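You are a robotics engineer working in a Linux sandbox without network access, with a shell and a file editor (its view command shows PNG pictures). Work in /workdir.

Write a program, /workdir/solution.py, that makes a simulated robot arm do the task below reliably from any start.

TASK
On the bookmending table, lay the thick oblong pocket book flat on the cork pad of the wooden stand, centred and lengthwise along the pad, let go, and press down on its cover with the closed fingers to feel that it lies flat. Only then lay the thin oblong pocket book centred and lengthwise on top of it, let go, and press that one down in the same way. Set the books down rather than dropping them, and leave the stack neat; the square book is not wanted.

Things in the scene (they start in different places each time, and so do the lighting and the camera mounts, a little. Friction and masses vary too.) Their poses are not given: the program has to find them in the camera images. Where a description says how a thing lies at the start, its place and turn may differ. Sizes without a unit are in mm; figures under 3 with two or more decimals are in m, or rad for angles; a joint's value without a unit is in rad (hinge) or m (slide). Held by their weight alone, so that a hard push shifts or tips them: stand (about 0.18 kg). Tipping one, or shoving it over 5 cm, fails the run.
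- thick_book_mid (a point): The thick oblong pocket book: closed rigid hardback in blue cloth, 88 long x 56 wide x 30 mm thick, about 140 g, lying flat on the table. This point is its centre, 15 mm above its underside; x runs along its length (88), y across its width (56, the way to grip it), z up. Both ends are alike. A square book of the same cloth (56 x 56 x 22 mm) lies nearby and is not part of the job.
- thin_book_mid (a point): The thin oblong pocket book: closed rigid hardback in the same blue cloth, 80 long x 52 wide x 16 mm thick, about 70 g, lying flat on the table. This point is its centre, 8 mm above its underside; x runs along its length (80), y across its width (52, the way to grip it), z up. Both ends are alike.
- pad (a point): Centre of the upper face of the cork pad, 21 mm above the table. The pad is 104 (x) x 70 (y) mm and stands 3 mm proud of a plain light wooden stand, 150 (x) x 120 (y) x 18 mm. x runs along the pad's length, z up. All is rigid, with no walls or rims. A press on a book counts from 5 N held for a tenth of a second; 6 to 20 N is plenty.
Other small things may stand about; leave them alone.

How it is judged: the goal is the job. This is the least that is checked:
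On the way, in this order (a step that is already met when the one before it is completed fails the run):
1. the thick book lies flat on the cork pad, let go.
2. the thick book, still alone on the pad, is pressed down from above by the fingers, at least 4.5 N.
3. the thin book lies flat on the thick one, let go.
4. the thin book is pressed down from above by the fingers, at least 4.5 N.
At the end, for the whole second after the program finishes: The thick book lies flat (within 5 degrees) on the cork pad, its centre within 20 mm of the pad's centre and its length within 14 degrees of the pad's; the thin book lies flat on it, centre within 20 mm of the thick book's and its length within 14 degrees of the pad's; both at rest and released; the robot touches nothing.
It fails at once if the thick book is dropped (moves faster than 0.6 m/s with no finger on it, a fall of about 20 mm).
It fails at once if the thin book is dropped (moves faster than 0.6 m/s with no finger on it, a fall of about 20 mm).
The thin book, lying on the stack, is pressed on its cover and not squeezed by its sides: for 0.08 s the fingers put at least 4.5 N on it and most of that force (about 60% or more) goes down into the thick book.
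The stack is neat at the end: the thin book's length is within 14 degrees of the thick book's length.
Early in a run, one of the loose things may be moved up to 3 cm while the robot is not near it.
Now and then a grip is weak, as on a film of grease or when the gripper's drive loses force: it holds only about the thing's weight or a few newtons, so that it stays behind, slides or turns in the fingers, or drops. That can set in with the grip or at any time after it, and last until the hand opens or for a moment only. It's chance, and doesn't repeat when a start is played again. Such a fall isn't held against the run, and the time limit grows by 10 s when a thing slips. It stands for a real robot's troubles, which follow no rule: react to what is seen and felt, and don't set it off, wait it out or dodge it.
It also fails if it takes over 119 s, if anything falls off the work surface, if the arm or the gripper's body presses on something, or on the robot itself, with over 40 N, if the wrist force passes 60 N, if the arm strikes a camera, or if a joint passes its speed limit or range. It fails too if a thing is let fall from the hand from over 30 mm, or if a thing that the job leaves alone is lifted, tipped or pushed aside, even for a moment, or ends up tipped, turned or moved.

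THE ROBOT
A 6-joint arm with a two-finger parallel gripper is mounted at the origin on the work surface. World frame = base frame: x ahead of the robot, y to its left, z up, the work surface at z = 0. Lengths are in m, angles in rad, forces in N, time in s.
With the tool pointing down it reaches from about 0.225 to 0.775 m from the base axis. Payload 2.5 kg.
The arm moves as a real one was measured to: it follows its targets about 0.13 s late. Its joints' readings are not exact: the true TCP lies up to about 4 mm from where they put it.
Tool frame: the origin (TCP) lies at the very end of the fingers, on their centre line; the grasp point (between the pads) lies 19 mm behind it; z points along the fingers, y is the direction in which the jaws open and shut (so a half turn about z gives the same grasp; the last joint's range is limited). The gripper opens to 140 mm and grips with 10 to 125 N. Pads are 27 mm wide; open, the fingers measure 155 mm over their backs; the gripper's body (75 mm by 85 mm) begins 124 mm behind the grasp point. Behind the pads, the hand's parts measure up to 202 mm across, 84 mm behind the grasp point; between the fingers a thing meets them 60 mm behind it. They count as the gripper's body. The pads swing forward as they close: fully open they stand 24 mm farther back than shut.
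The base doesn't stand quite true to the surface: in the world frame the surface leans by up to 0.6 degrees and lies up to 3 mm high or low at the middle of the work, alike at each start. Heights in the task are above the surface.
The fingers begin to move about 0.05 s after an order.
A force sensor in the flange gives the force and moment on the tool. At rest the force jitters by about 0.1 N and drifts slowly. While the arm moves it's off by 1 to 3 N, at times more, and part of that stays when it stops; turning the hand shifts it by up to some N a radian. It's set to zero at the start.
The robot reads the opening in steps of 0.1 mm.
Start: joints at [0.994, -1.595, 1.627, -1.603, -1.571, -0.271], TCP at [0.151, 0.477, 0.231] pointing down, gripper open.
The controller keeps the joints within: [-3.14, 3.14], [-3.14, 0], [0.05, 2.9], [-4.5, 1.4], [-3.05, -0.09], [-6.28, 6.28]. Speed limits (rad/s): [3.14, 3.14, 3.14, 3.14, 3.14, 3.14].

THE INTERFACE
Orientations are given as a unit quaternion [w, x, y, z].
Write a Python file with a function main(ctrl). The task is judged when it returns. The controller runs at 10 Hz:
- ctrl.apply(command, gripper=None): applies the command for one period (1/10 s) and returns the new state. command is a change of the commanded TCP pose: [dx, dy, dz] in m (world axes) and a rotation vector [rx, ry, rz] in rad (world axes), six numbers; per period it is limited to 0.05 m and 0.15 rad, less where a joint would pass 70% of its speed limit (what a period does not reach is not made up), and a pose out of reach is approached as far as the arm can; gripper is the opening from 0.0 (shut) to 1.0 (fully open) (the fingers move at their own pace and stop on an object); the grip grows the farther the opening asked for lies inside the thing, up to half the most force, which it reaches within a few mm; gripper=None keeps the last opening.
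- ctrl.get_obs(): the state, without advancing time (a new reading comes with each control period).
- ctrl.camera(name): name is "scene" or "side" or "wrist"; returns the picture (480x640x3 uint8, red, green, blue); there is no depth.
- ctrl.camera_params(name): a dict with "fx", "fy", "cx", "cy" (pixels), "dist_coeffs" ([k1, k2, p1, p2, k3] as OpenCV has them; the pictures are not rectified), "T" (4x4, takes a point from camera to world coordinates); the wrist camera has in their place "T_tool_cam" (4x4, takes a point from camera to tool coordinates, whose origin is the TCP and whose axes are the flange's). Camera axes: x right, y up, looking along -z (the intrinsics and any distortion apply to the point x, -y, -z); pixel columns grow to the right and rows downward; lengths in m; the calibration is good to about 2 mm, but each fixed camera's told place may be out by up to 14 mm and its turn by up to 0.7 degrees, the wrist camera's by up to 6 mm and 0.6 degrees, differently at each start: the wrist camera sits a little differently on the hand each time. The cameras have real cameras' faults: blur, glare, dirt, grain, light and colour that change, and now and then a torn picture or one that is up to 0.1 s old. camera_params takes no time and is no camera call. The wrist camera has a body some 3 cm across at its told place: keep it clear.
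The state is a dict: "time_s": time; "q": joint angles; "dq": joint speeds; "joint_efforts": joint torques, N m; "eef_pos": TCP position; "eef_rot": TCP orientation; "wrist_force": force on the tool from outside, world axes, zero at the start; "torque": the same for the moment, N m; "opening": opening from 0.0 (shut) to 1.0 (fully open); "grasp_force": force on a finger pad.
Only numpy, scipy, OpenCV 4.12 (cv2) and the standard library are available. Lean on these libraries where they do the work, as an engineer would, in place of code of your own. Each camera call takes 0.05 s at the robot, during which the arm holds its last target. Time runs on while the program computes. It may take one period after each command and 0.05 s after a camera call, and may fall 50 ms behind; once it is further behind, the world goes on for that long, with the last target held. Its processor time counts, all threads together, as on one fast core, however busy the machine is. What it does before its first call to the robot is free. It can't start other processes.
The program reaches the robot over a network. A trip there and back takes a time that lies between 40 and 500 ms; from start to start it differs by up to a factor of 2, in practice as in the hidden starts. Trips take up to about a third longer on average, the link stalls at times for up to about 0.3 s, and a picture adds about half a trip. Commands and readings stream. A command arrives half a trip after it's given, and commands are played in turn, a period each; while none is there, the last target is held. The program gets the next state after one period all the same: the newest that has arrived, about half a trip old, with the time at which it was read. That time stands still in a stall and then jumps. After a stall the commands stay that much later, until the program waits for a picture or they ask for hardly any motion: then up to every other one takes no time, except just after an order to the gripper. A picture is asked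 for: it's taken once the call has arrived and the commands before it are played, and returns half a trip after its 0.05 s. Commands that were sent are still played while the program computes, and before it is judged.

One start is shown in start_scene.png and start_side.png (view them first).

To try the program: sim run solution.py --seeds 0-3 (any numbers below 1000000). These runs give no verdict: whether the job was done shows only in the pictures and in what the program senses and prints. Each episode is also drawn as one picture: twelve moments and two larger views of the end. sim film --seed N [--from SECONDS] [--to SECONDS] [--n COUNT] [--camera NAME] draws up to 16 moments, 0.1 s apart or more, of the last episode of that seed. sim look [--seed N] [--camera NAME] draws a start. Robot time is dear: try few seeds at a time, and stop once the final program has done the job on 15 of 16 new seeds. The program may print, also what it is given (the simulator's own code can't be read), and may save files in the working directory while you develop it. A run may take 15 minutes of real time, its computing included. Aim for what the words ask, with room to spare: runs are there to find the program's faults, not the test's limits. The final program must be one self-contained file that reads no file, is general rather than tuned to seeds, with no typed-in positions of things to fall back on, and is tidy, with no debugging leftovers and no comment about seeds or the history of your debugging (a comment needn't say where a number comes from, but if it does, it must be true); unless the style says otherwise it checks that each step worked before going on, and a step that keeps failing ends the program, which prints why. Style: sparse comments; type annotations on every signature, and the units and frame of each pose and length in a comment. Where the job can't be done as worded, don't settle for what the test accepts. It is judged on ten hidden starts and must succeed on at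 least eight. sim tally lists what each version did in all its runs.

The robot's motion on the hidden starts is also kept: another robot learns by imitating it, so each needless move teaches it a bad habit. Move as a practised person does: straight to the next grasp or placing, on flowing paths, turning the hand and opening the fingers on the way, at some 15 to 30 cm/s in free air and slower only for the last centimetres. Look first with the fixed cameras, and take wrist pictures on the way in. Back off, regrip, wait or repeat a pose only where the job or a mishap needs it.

View /workdir/start_scene.png

View /workdir/start_side.png

```bash
cd /workdir; ls -la; sim --help; sim run --help; sim look --help; sim film --help; nproc; python3 -V
```

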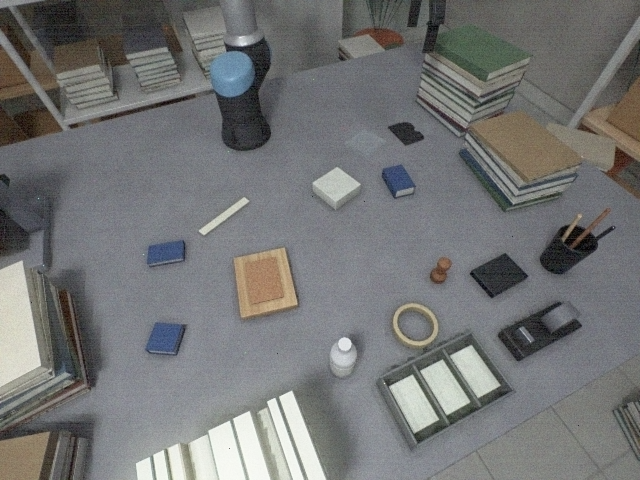

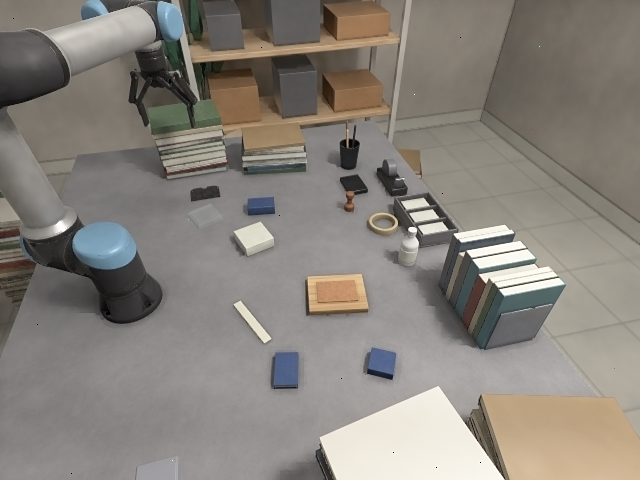

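```text
total 880
drwxr-xr-x  3 agent agent   4096 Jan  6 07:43 .
drwxr-xr-x 23 root  root    4096 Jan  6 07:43 ..
drwxr-xr-x  2 agent agent   4096 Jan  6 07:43 pics
-rw-r--r--  1 agent agent 554639 Jan  1  1970 start_scene.png
-rw-r--r--  1 agent agent 329943 Jan  1  1970 start_side.png
usage: sim [-h] {run,look,film,tally} ...

positional arguments:
  {run,look,film,tally}

options:
  -h, --help            show this help message and exit
usage: sim run [-h] [--seeds SEEDS] [--film] program

positional arguments:
  program

options:
  -h, --help     show this help message and exit
  --seeds SEEDS
  --film
usage: sim look [-h] [--seed SEED] [--camera CAMERA]

options:
  -h, --help       show this help message and exit
  --seed SEED
  --camera CAMERA
usage: sim film [-h] [--seed SEED] [--from START] [--to STOP] [--n N]
                [--camera CAMERA]

options:
  -h, --help       show this help message and exit
  --seed SEED
  --from START
  --to STOP
  --n N
  --camera CAMERA
4
Python 3.13.15
```

```bash
cd /workdir; mkdir -p data; cat > grab.py <<'E'
import numpy as np, cv2, pickle, time, os
def main(ctrl):
    o=ctrl.get_obs(); print(o)
    d={'obs':o}
    for n in ('scene','side','wrist'):
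        d[n]=ctrl.camera(n); d[n+'_p']=ctrl.camera_params(n); print(n,d[n+'_p'], ctrl.get_obs()['time_s'])
    for n in ('scene','side'):
        d[n+'2']=ctrl.camera(n)
    k=len(os.listdir('data'))
    pickle.dump(d,open(f'data/s{time.time_ns()}.pkl','wb'))
E
sim run grab.py --seeds 0-0; ls data pics
```

```text
seed 0: ran (3.03 s)
  peaks (forces smoothed over 0.04 s; joint_speed as a share of its limit): {'wrist_N': 0.03, 'joint_speed': 0.0}
  printed:
    {'time_s': 0.0, 'q': array([ 0.993672, -1.594512,  1.62726 , -1.603488, -1.5708  , -0.27138 ]), 'dq': array([ 0.00168701, -0.00120094, -0.00372329, -0.00113665, -0.00275006,
           -0.00011755]), 'joint_efforts': array([ 1.19411705e-01, -2.22944059e+01, -2.36908271e+01, -2.70807259e+00,
           -1.15102925e-02,  2.67679634e-02]), 'eef_pos': array([0.15052348, 0.47678691, 0.23117393]), 'eef_rot': array([ 1.16695669e-05,  8.06536752e-01,  5.91183953e-01, -2.56976900e-05]), 'wrist_force': array([0., 0., 0.]), 'torque': array([-6.67417568e-05, -9.39077840e-04,  5.68057952e-04]), 'grasp_force': 0.0, 'opening': 0.9999428571428571}
    scene {'fx': 348.66666666666663, 'fy': 348.66666666666663, 'cx': 319.8333333333333, 'cy': 239.83333333333334, 'dist_coeffs': array([0., 0., 0., 0., 0.]), 'T': array([[ 0.35570781, -0.77224751,  0.52640833,  0.91331621],
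           [ 0.93458978,  0.29166909, -0.20364449, -0.13600896],
           [ 0.00372691,  0.56441379,  0.82548361,  0.70835854],
           [ 0.        ,  0.        ,  0.        ,  1.        ]])} 0.2417
    side {'fx': 404.4, 'fy': 404.4, 'cx': 310.3, 'cy': 243.7, 'dist_coeffs': array([0.0579, 0.    , 0.    , 0.    , 0.    ]), 'T': array([[ 0.97577638,  0.14508309, -0.16374173,  0.32042833],
           [-0.21874223,  0.65902411, -0.71961035, -0.80361096],
           [ 0.00350645,  0.73799602,  0.67479596,  0.81443954],
           [ 0.        ,  0.        ,  0.        ,  1.        ]])} 0.6
    wrist {'fx': 269.6, 'fy': 288.36, 'cx': 319.18, 'cy': 238.21999999999997, 'dist_coeffs': array([0., 0., 0., 0., 0.]), 'T_tool_cam': array([[-6.52588874e-04,  9.73792187e-01,  2.27438674e-01,
             7.46116774e-02],
           [ 9.99999740e-01,  5.65608753e-04,  4.47607779e-04,
             8.34980939e-03],
           [ 3.07235653e-04,  2.27438907e-01, -9.73792303e-01,
            -2.23233600e-01],
           [ 0.00000000e+00,  0.00000000e+00,  0.00000000e+00,
             1.00000000e+00]])} 0.9667
1 run
data:
s1799221470395859992.pkl

pics:
```

```bash
cd /workdir; rm data/*; sim run grab.py --seeds 1-11 | grep -v '^  *\[' | cut -c1-220 | grep -E "seed|scene|side|wrist"; ls data pics; python3 -c "
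import pickle,glob,cv2,numpy as np
fs=sorted(glob.glob('data/*.pkl'))
D=[pickle.load(open(f,'rb')) for f in fs]
for n in ('scene','side','wrist'):
    im=[d[n][...,::-1] for d in D]+[np.zeros((480,640,3),np.uint8)]
    cv2.imwrite(f'pics/all_{n}.png',np.vstack([np.hstack(im[i:i+3]) for i in range(0,12,3)]))
for d in D: print(d['scene_p']['T'][:3,3],d['side_p']['T'][:3,3],d['wrist_p']['T_tool_cam'][:3,3], d['obs']['eef_pos'])
"
```

```text
seed 1: ran (3.0 s)
  peaks (forces smoothed over 0.04 s; joint_speed as a share of its limit): {'wrist_N': 0.03, 'joint_speed': 0.0}
             0.06246519,   0.06233068]), 'eef_pos': array([0.15051984, 0.47682067, 0.23118958]), 'eef_rot': array([-4.54380055e-06,  8.06554487e-01,  5.91159757e-01,  2.46705947e-07]), 'wrist_force': array([0., 0., 0.]),
    scene {'fx': 348.66666666666663, 'fy': 348.66666666666663, 'cx': 319.8333333333333, 'cy': 239.83333333333334, 'dist_coeffs': array([0., 0., 0., 0., 0.]), 'T': array([[ 0.40536398, -0.73830248,  0.53906353,  0.9196882
    side {'fx': 404.4, 'fy': 404.4, 'cx': 310.3, 'cy': 243.7, 'dist_coeffs': array([0.0579, 0.    , 0.    , 0.    , 0.    ]), 'T': array([[ 0.96933972,  0.18192815, -0.16517463,  0.32017892],
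    wrist {'fx': 269.6, 'fy': 288.36, 'cx': 319.18, 'cy': 238.21999999999997, 'dist_coeffs': array([0., 0., 0., 0., 0.]), 'T_tool_cam': array([[-6.52588874e-04,  9.73792187e-01,  2.27438674e-01,
seed 2: ran (3.57 s)
  peaks (forces smoothed over 0.04 s; joint_speed as a share of its limit): {'wrist_N': 0.04, 'joint_speed': 0.0}
           -5.43591308e-03, -4.82315472e-02]), 'eef_pos': array([0.15049981, 0.47680203, 0.2311684 ]), 'eef_rot': array([ 3.06312057e-05,  8.06550940e-01,  5.91164597e-01, -2.49470993e-05]), 'wrist_force': array([0., 0.,
    scene {'fx': 348.66666666666663, 'fy': 348.66666666666663, 'cx': 319.8333333333333, 'cy': 239.83333333333334, 'dist_coeffs': array([0., 0., 0., 0., 0.]), 'T': array([[ 0.33175298, -0.77603065,  0.536392  ,  0.9301177
    side {'fx': 404.4, 'fy': 404.4, 'cx': 310.3, 'cy': 243.7, 'dist_coeffs': array([0.0579, 0.    , 0.    , 0.    , 0.    ]), 'T': array([[ 0.97107734,  0.15384192, -0.18259648,  0.31860629],
    wrist {'fx': 269.6, 'fy': 288.36, 'cx': 319.18, 'cy': 238.21999999999997, 'dist_coeffs': array([0., 0., 0., 0., 0.]), 'T_tool_cam': array([[-6.52588874e-04,  9.73792187e-01,  2.27438674e-01,
seed 3: ran (3.48 s)
  peaks (forces smoothed over 0.04 s; joint_speed as a share of its limit): {'wrist_N': 0.04, 'joint_speed': 0.0}
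            2.61541716e-02, -9.60975564e-03]), 'eef_pos': array([0.15050046, 0.47683174, 0.23119898]), 'eef_rot': array([-2.69950609e-05,  8.06547393e-01,  5.91169436e-01, -8.23509280e-06]), 'wrist_force': array([0., 0.,
    scene {'fx': 348.66666666666663, 'fy': 348.66666666666663, 'cx': 319.8333333333333, 'cy': 239.83333333333334, 'dist_coeffs': array([0., 0., 0., 0., 0.]), 'T': array([[ 0.35222668, -0.76995297,  0.53207968,  0.9319397
    side {'fx': 404.4, 'fy': 404.4, 'cx': 310.3, 'cy': 243.7, 'dist_coeffs': array([0.0579, 0.    , 0.    , 0.    , 0.    ]), 'T': array([[ 0.97165717,  0.15079688, -0.18205121,  0.29978496],
    wrist {'fx': 269.6, 'fy': 288.36, 'cx': 319.18, 'cy': 238.21999999999997, 'dist_coeffs': array([0., 0., 0., 0., 0.]), 'T_tool_cam': array([[-6.52588874e-04,  9.73792187e-01,  2.27438674e-01,
seed 4: ran (3.69 s)
  peaks (forces smoothed over 0.04 s; joint_speed as a share of its limit): {'wrist_N': 0.04, 'joint_speed': 0.0}
            -0.06530464,  -0.0366428 ]), 'eef_pos': array([0.15050098, 0.47680229, 0.2311719 ]), 'eef_rot': array([ 1.02991130e-05,  8.06543846e-01,  5.91174275e-01, -3.90430614e-05]), 'wrist_force': array([0., 0., 0.]),
    scene {'fx': 348.66666666666663, 'fy': 348.66666666666663, 'cx': 319.8333333333333, 'cy': 239.83333333333334, 'dist_coeffs': array([0., 0., 0., 0., 0.]), 'T': array([[ 0.34730998, -0.74974425,  0.56325779,  0.9286398
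    side {'fx': 404.4, 'fy': 404.4, 'cx': 310.3, 'cy': 243.7, 'dist_coeffs': array([0.0579, 0.    , 0.    , 0.    , 0.    ]), 'T': array([[ 9.85045950e-01,  1.18438308e-01, -1.25127308e-01,
    wrist {'fx': 269.6, 'fy': 288.36, 'cx': 319.18, 'cy': 238.21999999999997, 'dist_coeffs': array([0., 0., 0., 0., 0.]), 'T_tool_cam': array([[-6.52588874e-04,  9.73792187e-01,  2.27438674e-01,
seed 5: ran (3.48 s)
  peaks (forces smoothed over 0.04 s; joint_speed as a share of its limit): {'wrist_N': 0.04, 'joint_speed': 0.0}
            -0.08327202,   0.03115691]), 'eef_pos': array([0.15051383, 0.47682959, 0.23120932]), 'eef_rot': array([-2.07582355e-05,  8.06533205e-01,  5.91188793e-01,  2.61908299e-05]), 'wrist_force': array([0., 0., 0.]),
    scene {'fx': 348.66666666666663, 'fy': 348.66666666666663, 'cx': 319.8333333333333, 'cy': 239.83333333333334, 'dist_coeffs': array([0., 0., 0., 0., 0.]), 'T': array([[ 0.36264607, -0.76845137,  0.52722891,  0.9235100
    side {'fx': 404.4, 'fy': 404.4, 'cx': 310.3, 'cy': 243.7, 'dist_coeffs': array([0.0579, 0.    , 0.    , 0.    , 0.    ]), 'T': array([[ 0.96852572,  0.17780573, -0.17419255,  0.2987775 ],
    wrist {'fx': 269.6, 'fy': 288.36, 'cx': 319.18, 'cy': 238.21999999999997, 'dist_coeffs': array([0., 0., 0., 0., 0.]), 'T_tool_cam': array([[-6.52588874e-04,  9.73792187e-01,  2.27438674e-01,
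seed 6: ran (3.61 s)
  peaks (forces smoothed over 0.04 s; joint_speed as a share of its limit): {'wrist_N': 0.04, 'joint_speed': 0.0}
             0.05863182,   0.02992499]), 'eef_pos': array([0.15055071, 0.47679848, 0.23120572]), 'eef_rot': array([1.92795079e-05, 8.06572222e-01, 5.91135560e-01, 2.20744689e-05]), 'wrist_force': array([0., 0., 0.]), 'to
    scene {'fx': 348.66666666666663, 'fy': 348.66666666666663, 'cx': 319.8333333333333, 'cy': 239.83333333333334, 'dist_coeffs': array([0., 0., 0., 0., 0.]), 'T': array([[ 0.38211831, -0.7603977 ,  0.52514849,  0.9168836
    side {'fx': 404.4, 'fy': 404.4, 'cx': 310.3, 'cy': 243.7, 'dist_coeffs': array([0.0579, 0.    , 0.    , 0.    , 0.    ]), 'T': array([[ 0.98107259,  0.10499928, -0.16270131,  0.31724749],
    wrist {'fx': 269.6, 'fy': 288.36, 'cx': 319.18, 'cy': 238.21999999999997, 'dist_coeffs': array([0., 0., 0., 0., 0.]), 'T_tool_cam': array([[-6.52588874e-04,  9.73792187e-01,  2.27438674e-01,
seed 7: ran (3.3 s)
  peaks (forces smoothed over 0.04 s; joint_speed as a share of its limit): {'wrist_N': 0.03, 'joint_speed': 0.0}
            -0.05673096,  -0.09310768]), 'eef_pos': array([0.15054307, 0.47683516, 0.2311945 ]), 'eef_rot': array([-1.30247822e-05,  8.06547393e-01,  5.91169436e-01,  2.26984352e-05]), 'wrist_force': array([0., 0., 0.]),
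    scene {'fx': 348.66666666666663, 'fy': 348.66666666666663, 'cx': 319.8333333333333, 'cy': 239.83333333333334, 'dist_coeffs': array([0., 0., 0., 0., 0.]), 'T': array([[ 0.40091709, -0.74534779,  0.53265575,  0.9055371
    side {'fx': 404.4, 'fy': 404.4, 'cx': 310.3, 'cy': 243.7, 'dist_coeffs': array([0.0579, 0.    , 0.    , 0.    , 0.    ]), 'T': array([[ 0.97262558,  0.17137181, -0.15694328,  0.29996447],
    wrist {'fx': 269.6, 'fy': 288.36, 'cx': 319.18, 'cy': 238.21999999999997, 'dist_coeffs': array([0., 0., 0., 0., 0.]), 'T_tool_cam': array([[-6.52588874e-04,  9.73792187e-01,  2.27438674e-01,
seed 8: ran (3.15 s)
  peaks (forces smoothed over 0.04 s; joint_speed as a share of its limit): {'wrist_N': 0.03, 'joint_speed': 0.0}
           -7.35959058e-02, -2.35397677e-02]), 'eef_pos': array([0.15051403, 0.47683443, 0.23122597]), 'eef_rot': array([-2.77437879e-05,  8.06565128e-01,  5.91145239e-01,  1.07233027e-05]), 'wrist_force': array([0., 0.,
    scene {'fx': 348.66666666666663, 'fy': 348.66666666666663, 'cx': 319.8333333333333, 'cy': 239.83333333333334, 'dist_coeffs': array([0., 0., 0., 0., 0.]), 'T': array([[ 0.32425526, -0.74559298,  0.58219381,  0.9513401
    side {'fx': 404.4, 'fy': 404.4, 'cx': 310.3, 'cy': 243.7, 'dist_coeffs': array([0.0579, 0.    , 0.    , 0.    , 0.    ]), 'T': array([[ 9.77764196e-01,  1.44278828e-01, -1.52186719e-01,
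    wrist {'fx': 269.6, 'fy': 288.36, 'cx': 319.18, 'cy': 238.21999999999997, 'dist_coeffs': array([0., 0., 0., 0., 0.]), 'T_tool_cam': array([[-6.52588874e-04,  9.73792187e-01,  2.27438674e-01,
seed 9: ran (2.96 s)
  peaks (forces smoothed over 0.04 s; joint_speed as a share of its limit): {'wrist_N': 0.03, 'joint_speed': 0.0}
            -0.07121335,   0.08776123]), 'eef_pos': array([0.15047932, 0.47677055, 0.2311736 ]), 'eef_rot': array([ 3.69927605e-05,  8.06543845e-01,  5.91174275e-01, -4.17857212e-05]), 'wrist_force': array([0., 0., 0.]),
    scene {'fx': 348.66666666666663, 'fy': 348.66666666666663, 'cx': 319.8333333333333, 'cy': 239.83333333333334, 'dist_coeffs': array([0., 0., 0., 0., 0.]), 'T': array([[ 0.36420425, -0.76028084,  0.53789247,  0.9160465
    side {'fx': 404.4, 'fy': 404.4, 'cx': 310.3, 'cy': 243.7, 'dist_coeffs': array([0.0579, 0.    , 0.    , 0.    , 0.    ]), 'T': array([[ 0.9801962 ,  0.1239171 , -0.15446668,  0.33200378],
    wrist {'fx': 269.6, 'fy': 288.36, 'cx': 319.18, 'cy': 238.21999999999997, 'dist_coeffs': array([0., 0., 0., 0., 0.]), 'T_tool_cam': array([[-6.52588874e-04,  9.73792187e-01,  2.27438674e-01,
seed 10: ran (2.94 s)
  peaks (forces smoothed over 0.04 s; joint_speed as a share of its limit): {'wrist_N': 0.03, 'joint_speed': 0.0}
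            8.05978049e-02,  2.69217607e-03]), 'eef_pos': array([0.15050691, 0.47680837, 0.23116046]), 'eef_rot': array([ 8.92617422e-06,  8.06540299e-01,  5.91179113e-01, -5.23892937e-05]), 'wrist_force': array([0., 0.,
    scene {'fx': 348.66666666666663, 'fy': 348.66666666666663, 'cx': 319.8333333333333, 'cy': 239.83333333333334, 'dist_coeffs': array([0., 0., 0., 0., 0.]), 'T': array([[ 0.38238686, -0.77512339,  0.50295529,  0.9164125
    side {'fx': 404.4, 'fy': 404.4, 'cx': 310.3, 'cy': 243.7, 'dist_coeffs': array([0.0579, 0.    , 0.    , 0.    , 0.    ]), 'T': array([[ 0.98113012,  0.119952  , -0.15164167,  0.33672707],
    wrist {'fx': 269.6, 'fy': 288.36, 'cx': 319.18, 'cy': 238.21999999999997, 'dist_coeffs': array([0., 0., 0., 0., 0.]), 'T_tool_cam': array([[-6.52588874e-04,  9.73792187e-01,  2.27438674e-01,
seed 11: ran (3.87 s)
  peaks (forces smoothed over 0.04 s; joint_speed as a share of its limit): {'wrist_N': 0.04, 'joint_speed': 0.0}
            2.12503013e-02, -1.41553049e-01]), 'eef_pos': array([0.15051365, 0.4768611 , 0.23122497]), 'eef_rot': array([-3.13633911e-05,  8.06550939e-01,  5.91164596e-01,  5.42530898e-05]), 'wrist_force': array([0., 0.,
    scene {'fx': 348.66666666666663, 'fy': 348.66666666666663, 'cx': 319.8333333333333, 'cy': 239.83333333333334, 'dist_coeffs': array([0., 0., 0., 0., 0.]), 'T': array([[ 0.31735039, -0.77850929,  0.54149055,  0.9066485
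    side {'fx': 404.4, 'fy': 404.4, 'cx': 310.3, 'cy': 243.7, 'dist_coeffs': array([0.0579, 0.    , 0.    , 0.    , 0.    ]), 'T': array([[ 0.98360493,  0.12255011, -0.1322982 ,  0.32988212],
    wrist {'fx': 269.6, 'fy': 288.36, 'cx': 319.18, 'cy': 238.21999999999997, 'dist_coeffs': array([0., 0., 0., 0., 0.]), 'T_tool_cam': array([[-6.52588874e-04,  9.73792187e-01,  2.27438674e-01,
data:
s1799221483009613670.pkl
s1799221483159643051.pkl
s1799221483262075525.pkl
s1799221483285490083.pkl
s1799221489274410606.pkl
s1799221489926317507.pkl
s1799221489991695024.pkl
s1799221490231344819.pkl
s1799221494577870010.pkl
s1799221495208879143.pkl
s1799221495374812523.pkl

pics:
[ 0.91968829 -0.15530126  0.66242828] [ 0.32017892 -0.79004179  0.82975533] [ 0.07461214  0.00834617 -0.22322957] [0.15051984 0.47682067 0.23118958]
[ 0.93193979 -0.13713516  0.68810273] [ 0.29978496 -0.77206721  0.81870809] [ 0.07461361  0.0083513  -0.2232305 ] [0.15050046 0.47683174 0.23119898]
[ 0.92863982 -0.11444699  0.69447731] [ 0.33540443 -0.81986977  0.84470027] [ 0.07461103  0.00834215 -0.22322877] [0.15050098 0.47680229 0.2311719 ]
[ 0.93011772 -0.12351001  0.68618023] [ 0.31860629 -0.78107377  0.85288124] [ 0.07461427  0.0083525  -0.22323001] [0.15049981 0.47680203 0.2311684 ]
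[ 0.92351006 -0.14323835  0.69096361] [ 0.2987775  -0.7940908   0.83960377] [ 0.07461433  0.00835531 -0.22323222] [0.15051383 0.47682959 0.23120932]
[ 0.9513401  -0.13221502  0.66372316] [ 0.33268769 -0.80617853  0.85869697] [ 0.07461581  0.00835298 -0.22322697] [0.15051403 0.47683443 0.23122597]
[ 0.91688368 -0.13511034  0.69976751] [ 0.31724749 -0.7954498   0.83395571] [ 0.0746127   0.00834725 -0.2232292 ] [0.15055071 0.47679848 0.23120572]
[ 0.90553715 -0.14679131  0.66432037] [ 0.29996447 -0.8032956   0.8397028 ] [ 0.07461283  0.00833903 -0.22322227] [0.15054307 0.47683516 0.2311945 ]
[ 0.91604653 -0.12478196  0.67723533] [ 0.33200378 -0.78441929  0.83438991] [ 0.07460799  0.00834746 -0.22324   ] [0.15047932 0.47677055 0.2311736 ]
[ 0.91641258 -0.12393331  0.69028837] [ 0.33672707 -0.77766896  0.85866248] [ 0.07461072  0.00834835 -0.22323455] [0.15050691 0.47680837 0.23116046]
[ 0.90664852 -0.11754681  0.68719072] [ 0.32988212 -0.80621619  0.86574597] [ 0.07461362  0.00834479 -0.22322514] [0.15051365 0.4768611  0.23122497]
```

View /workdir/pics/all_scene.png

View /workdir/pics/all_side.png

View /workdir/pics/all_wrist.png

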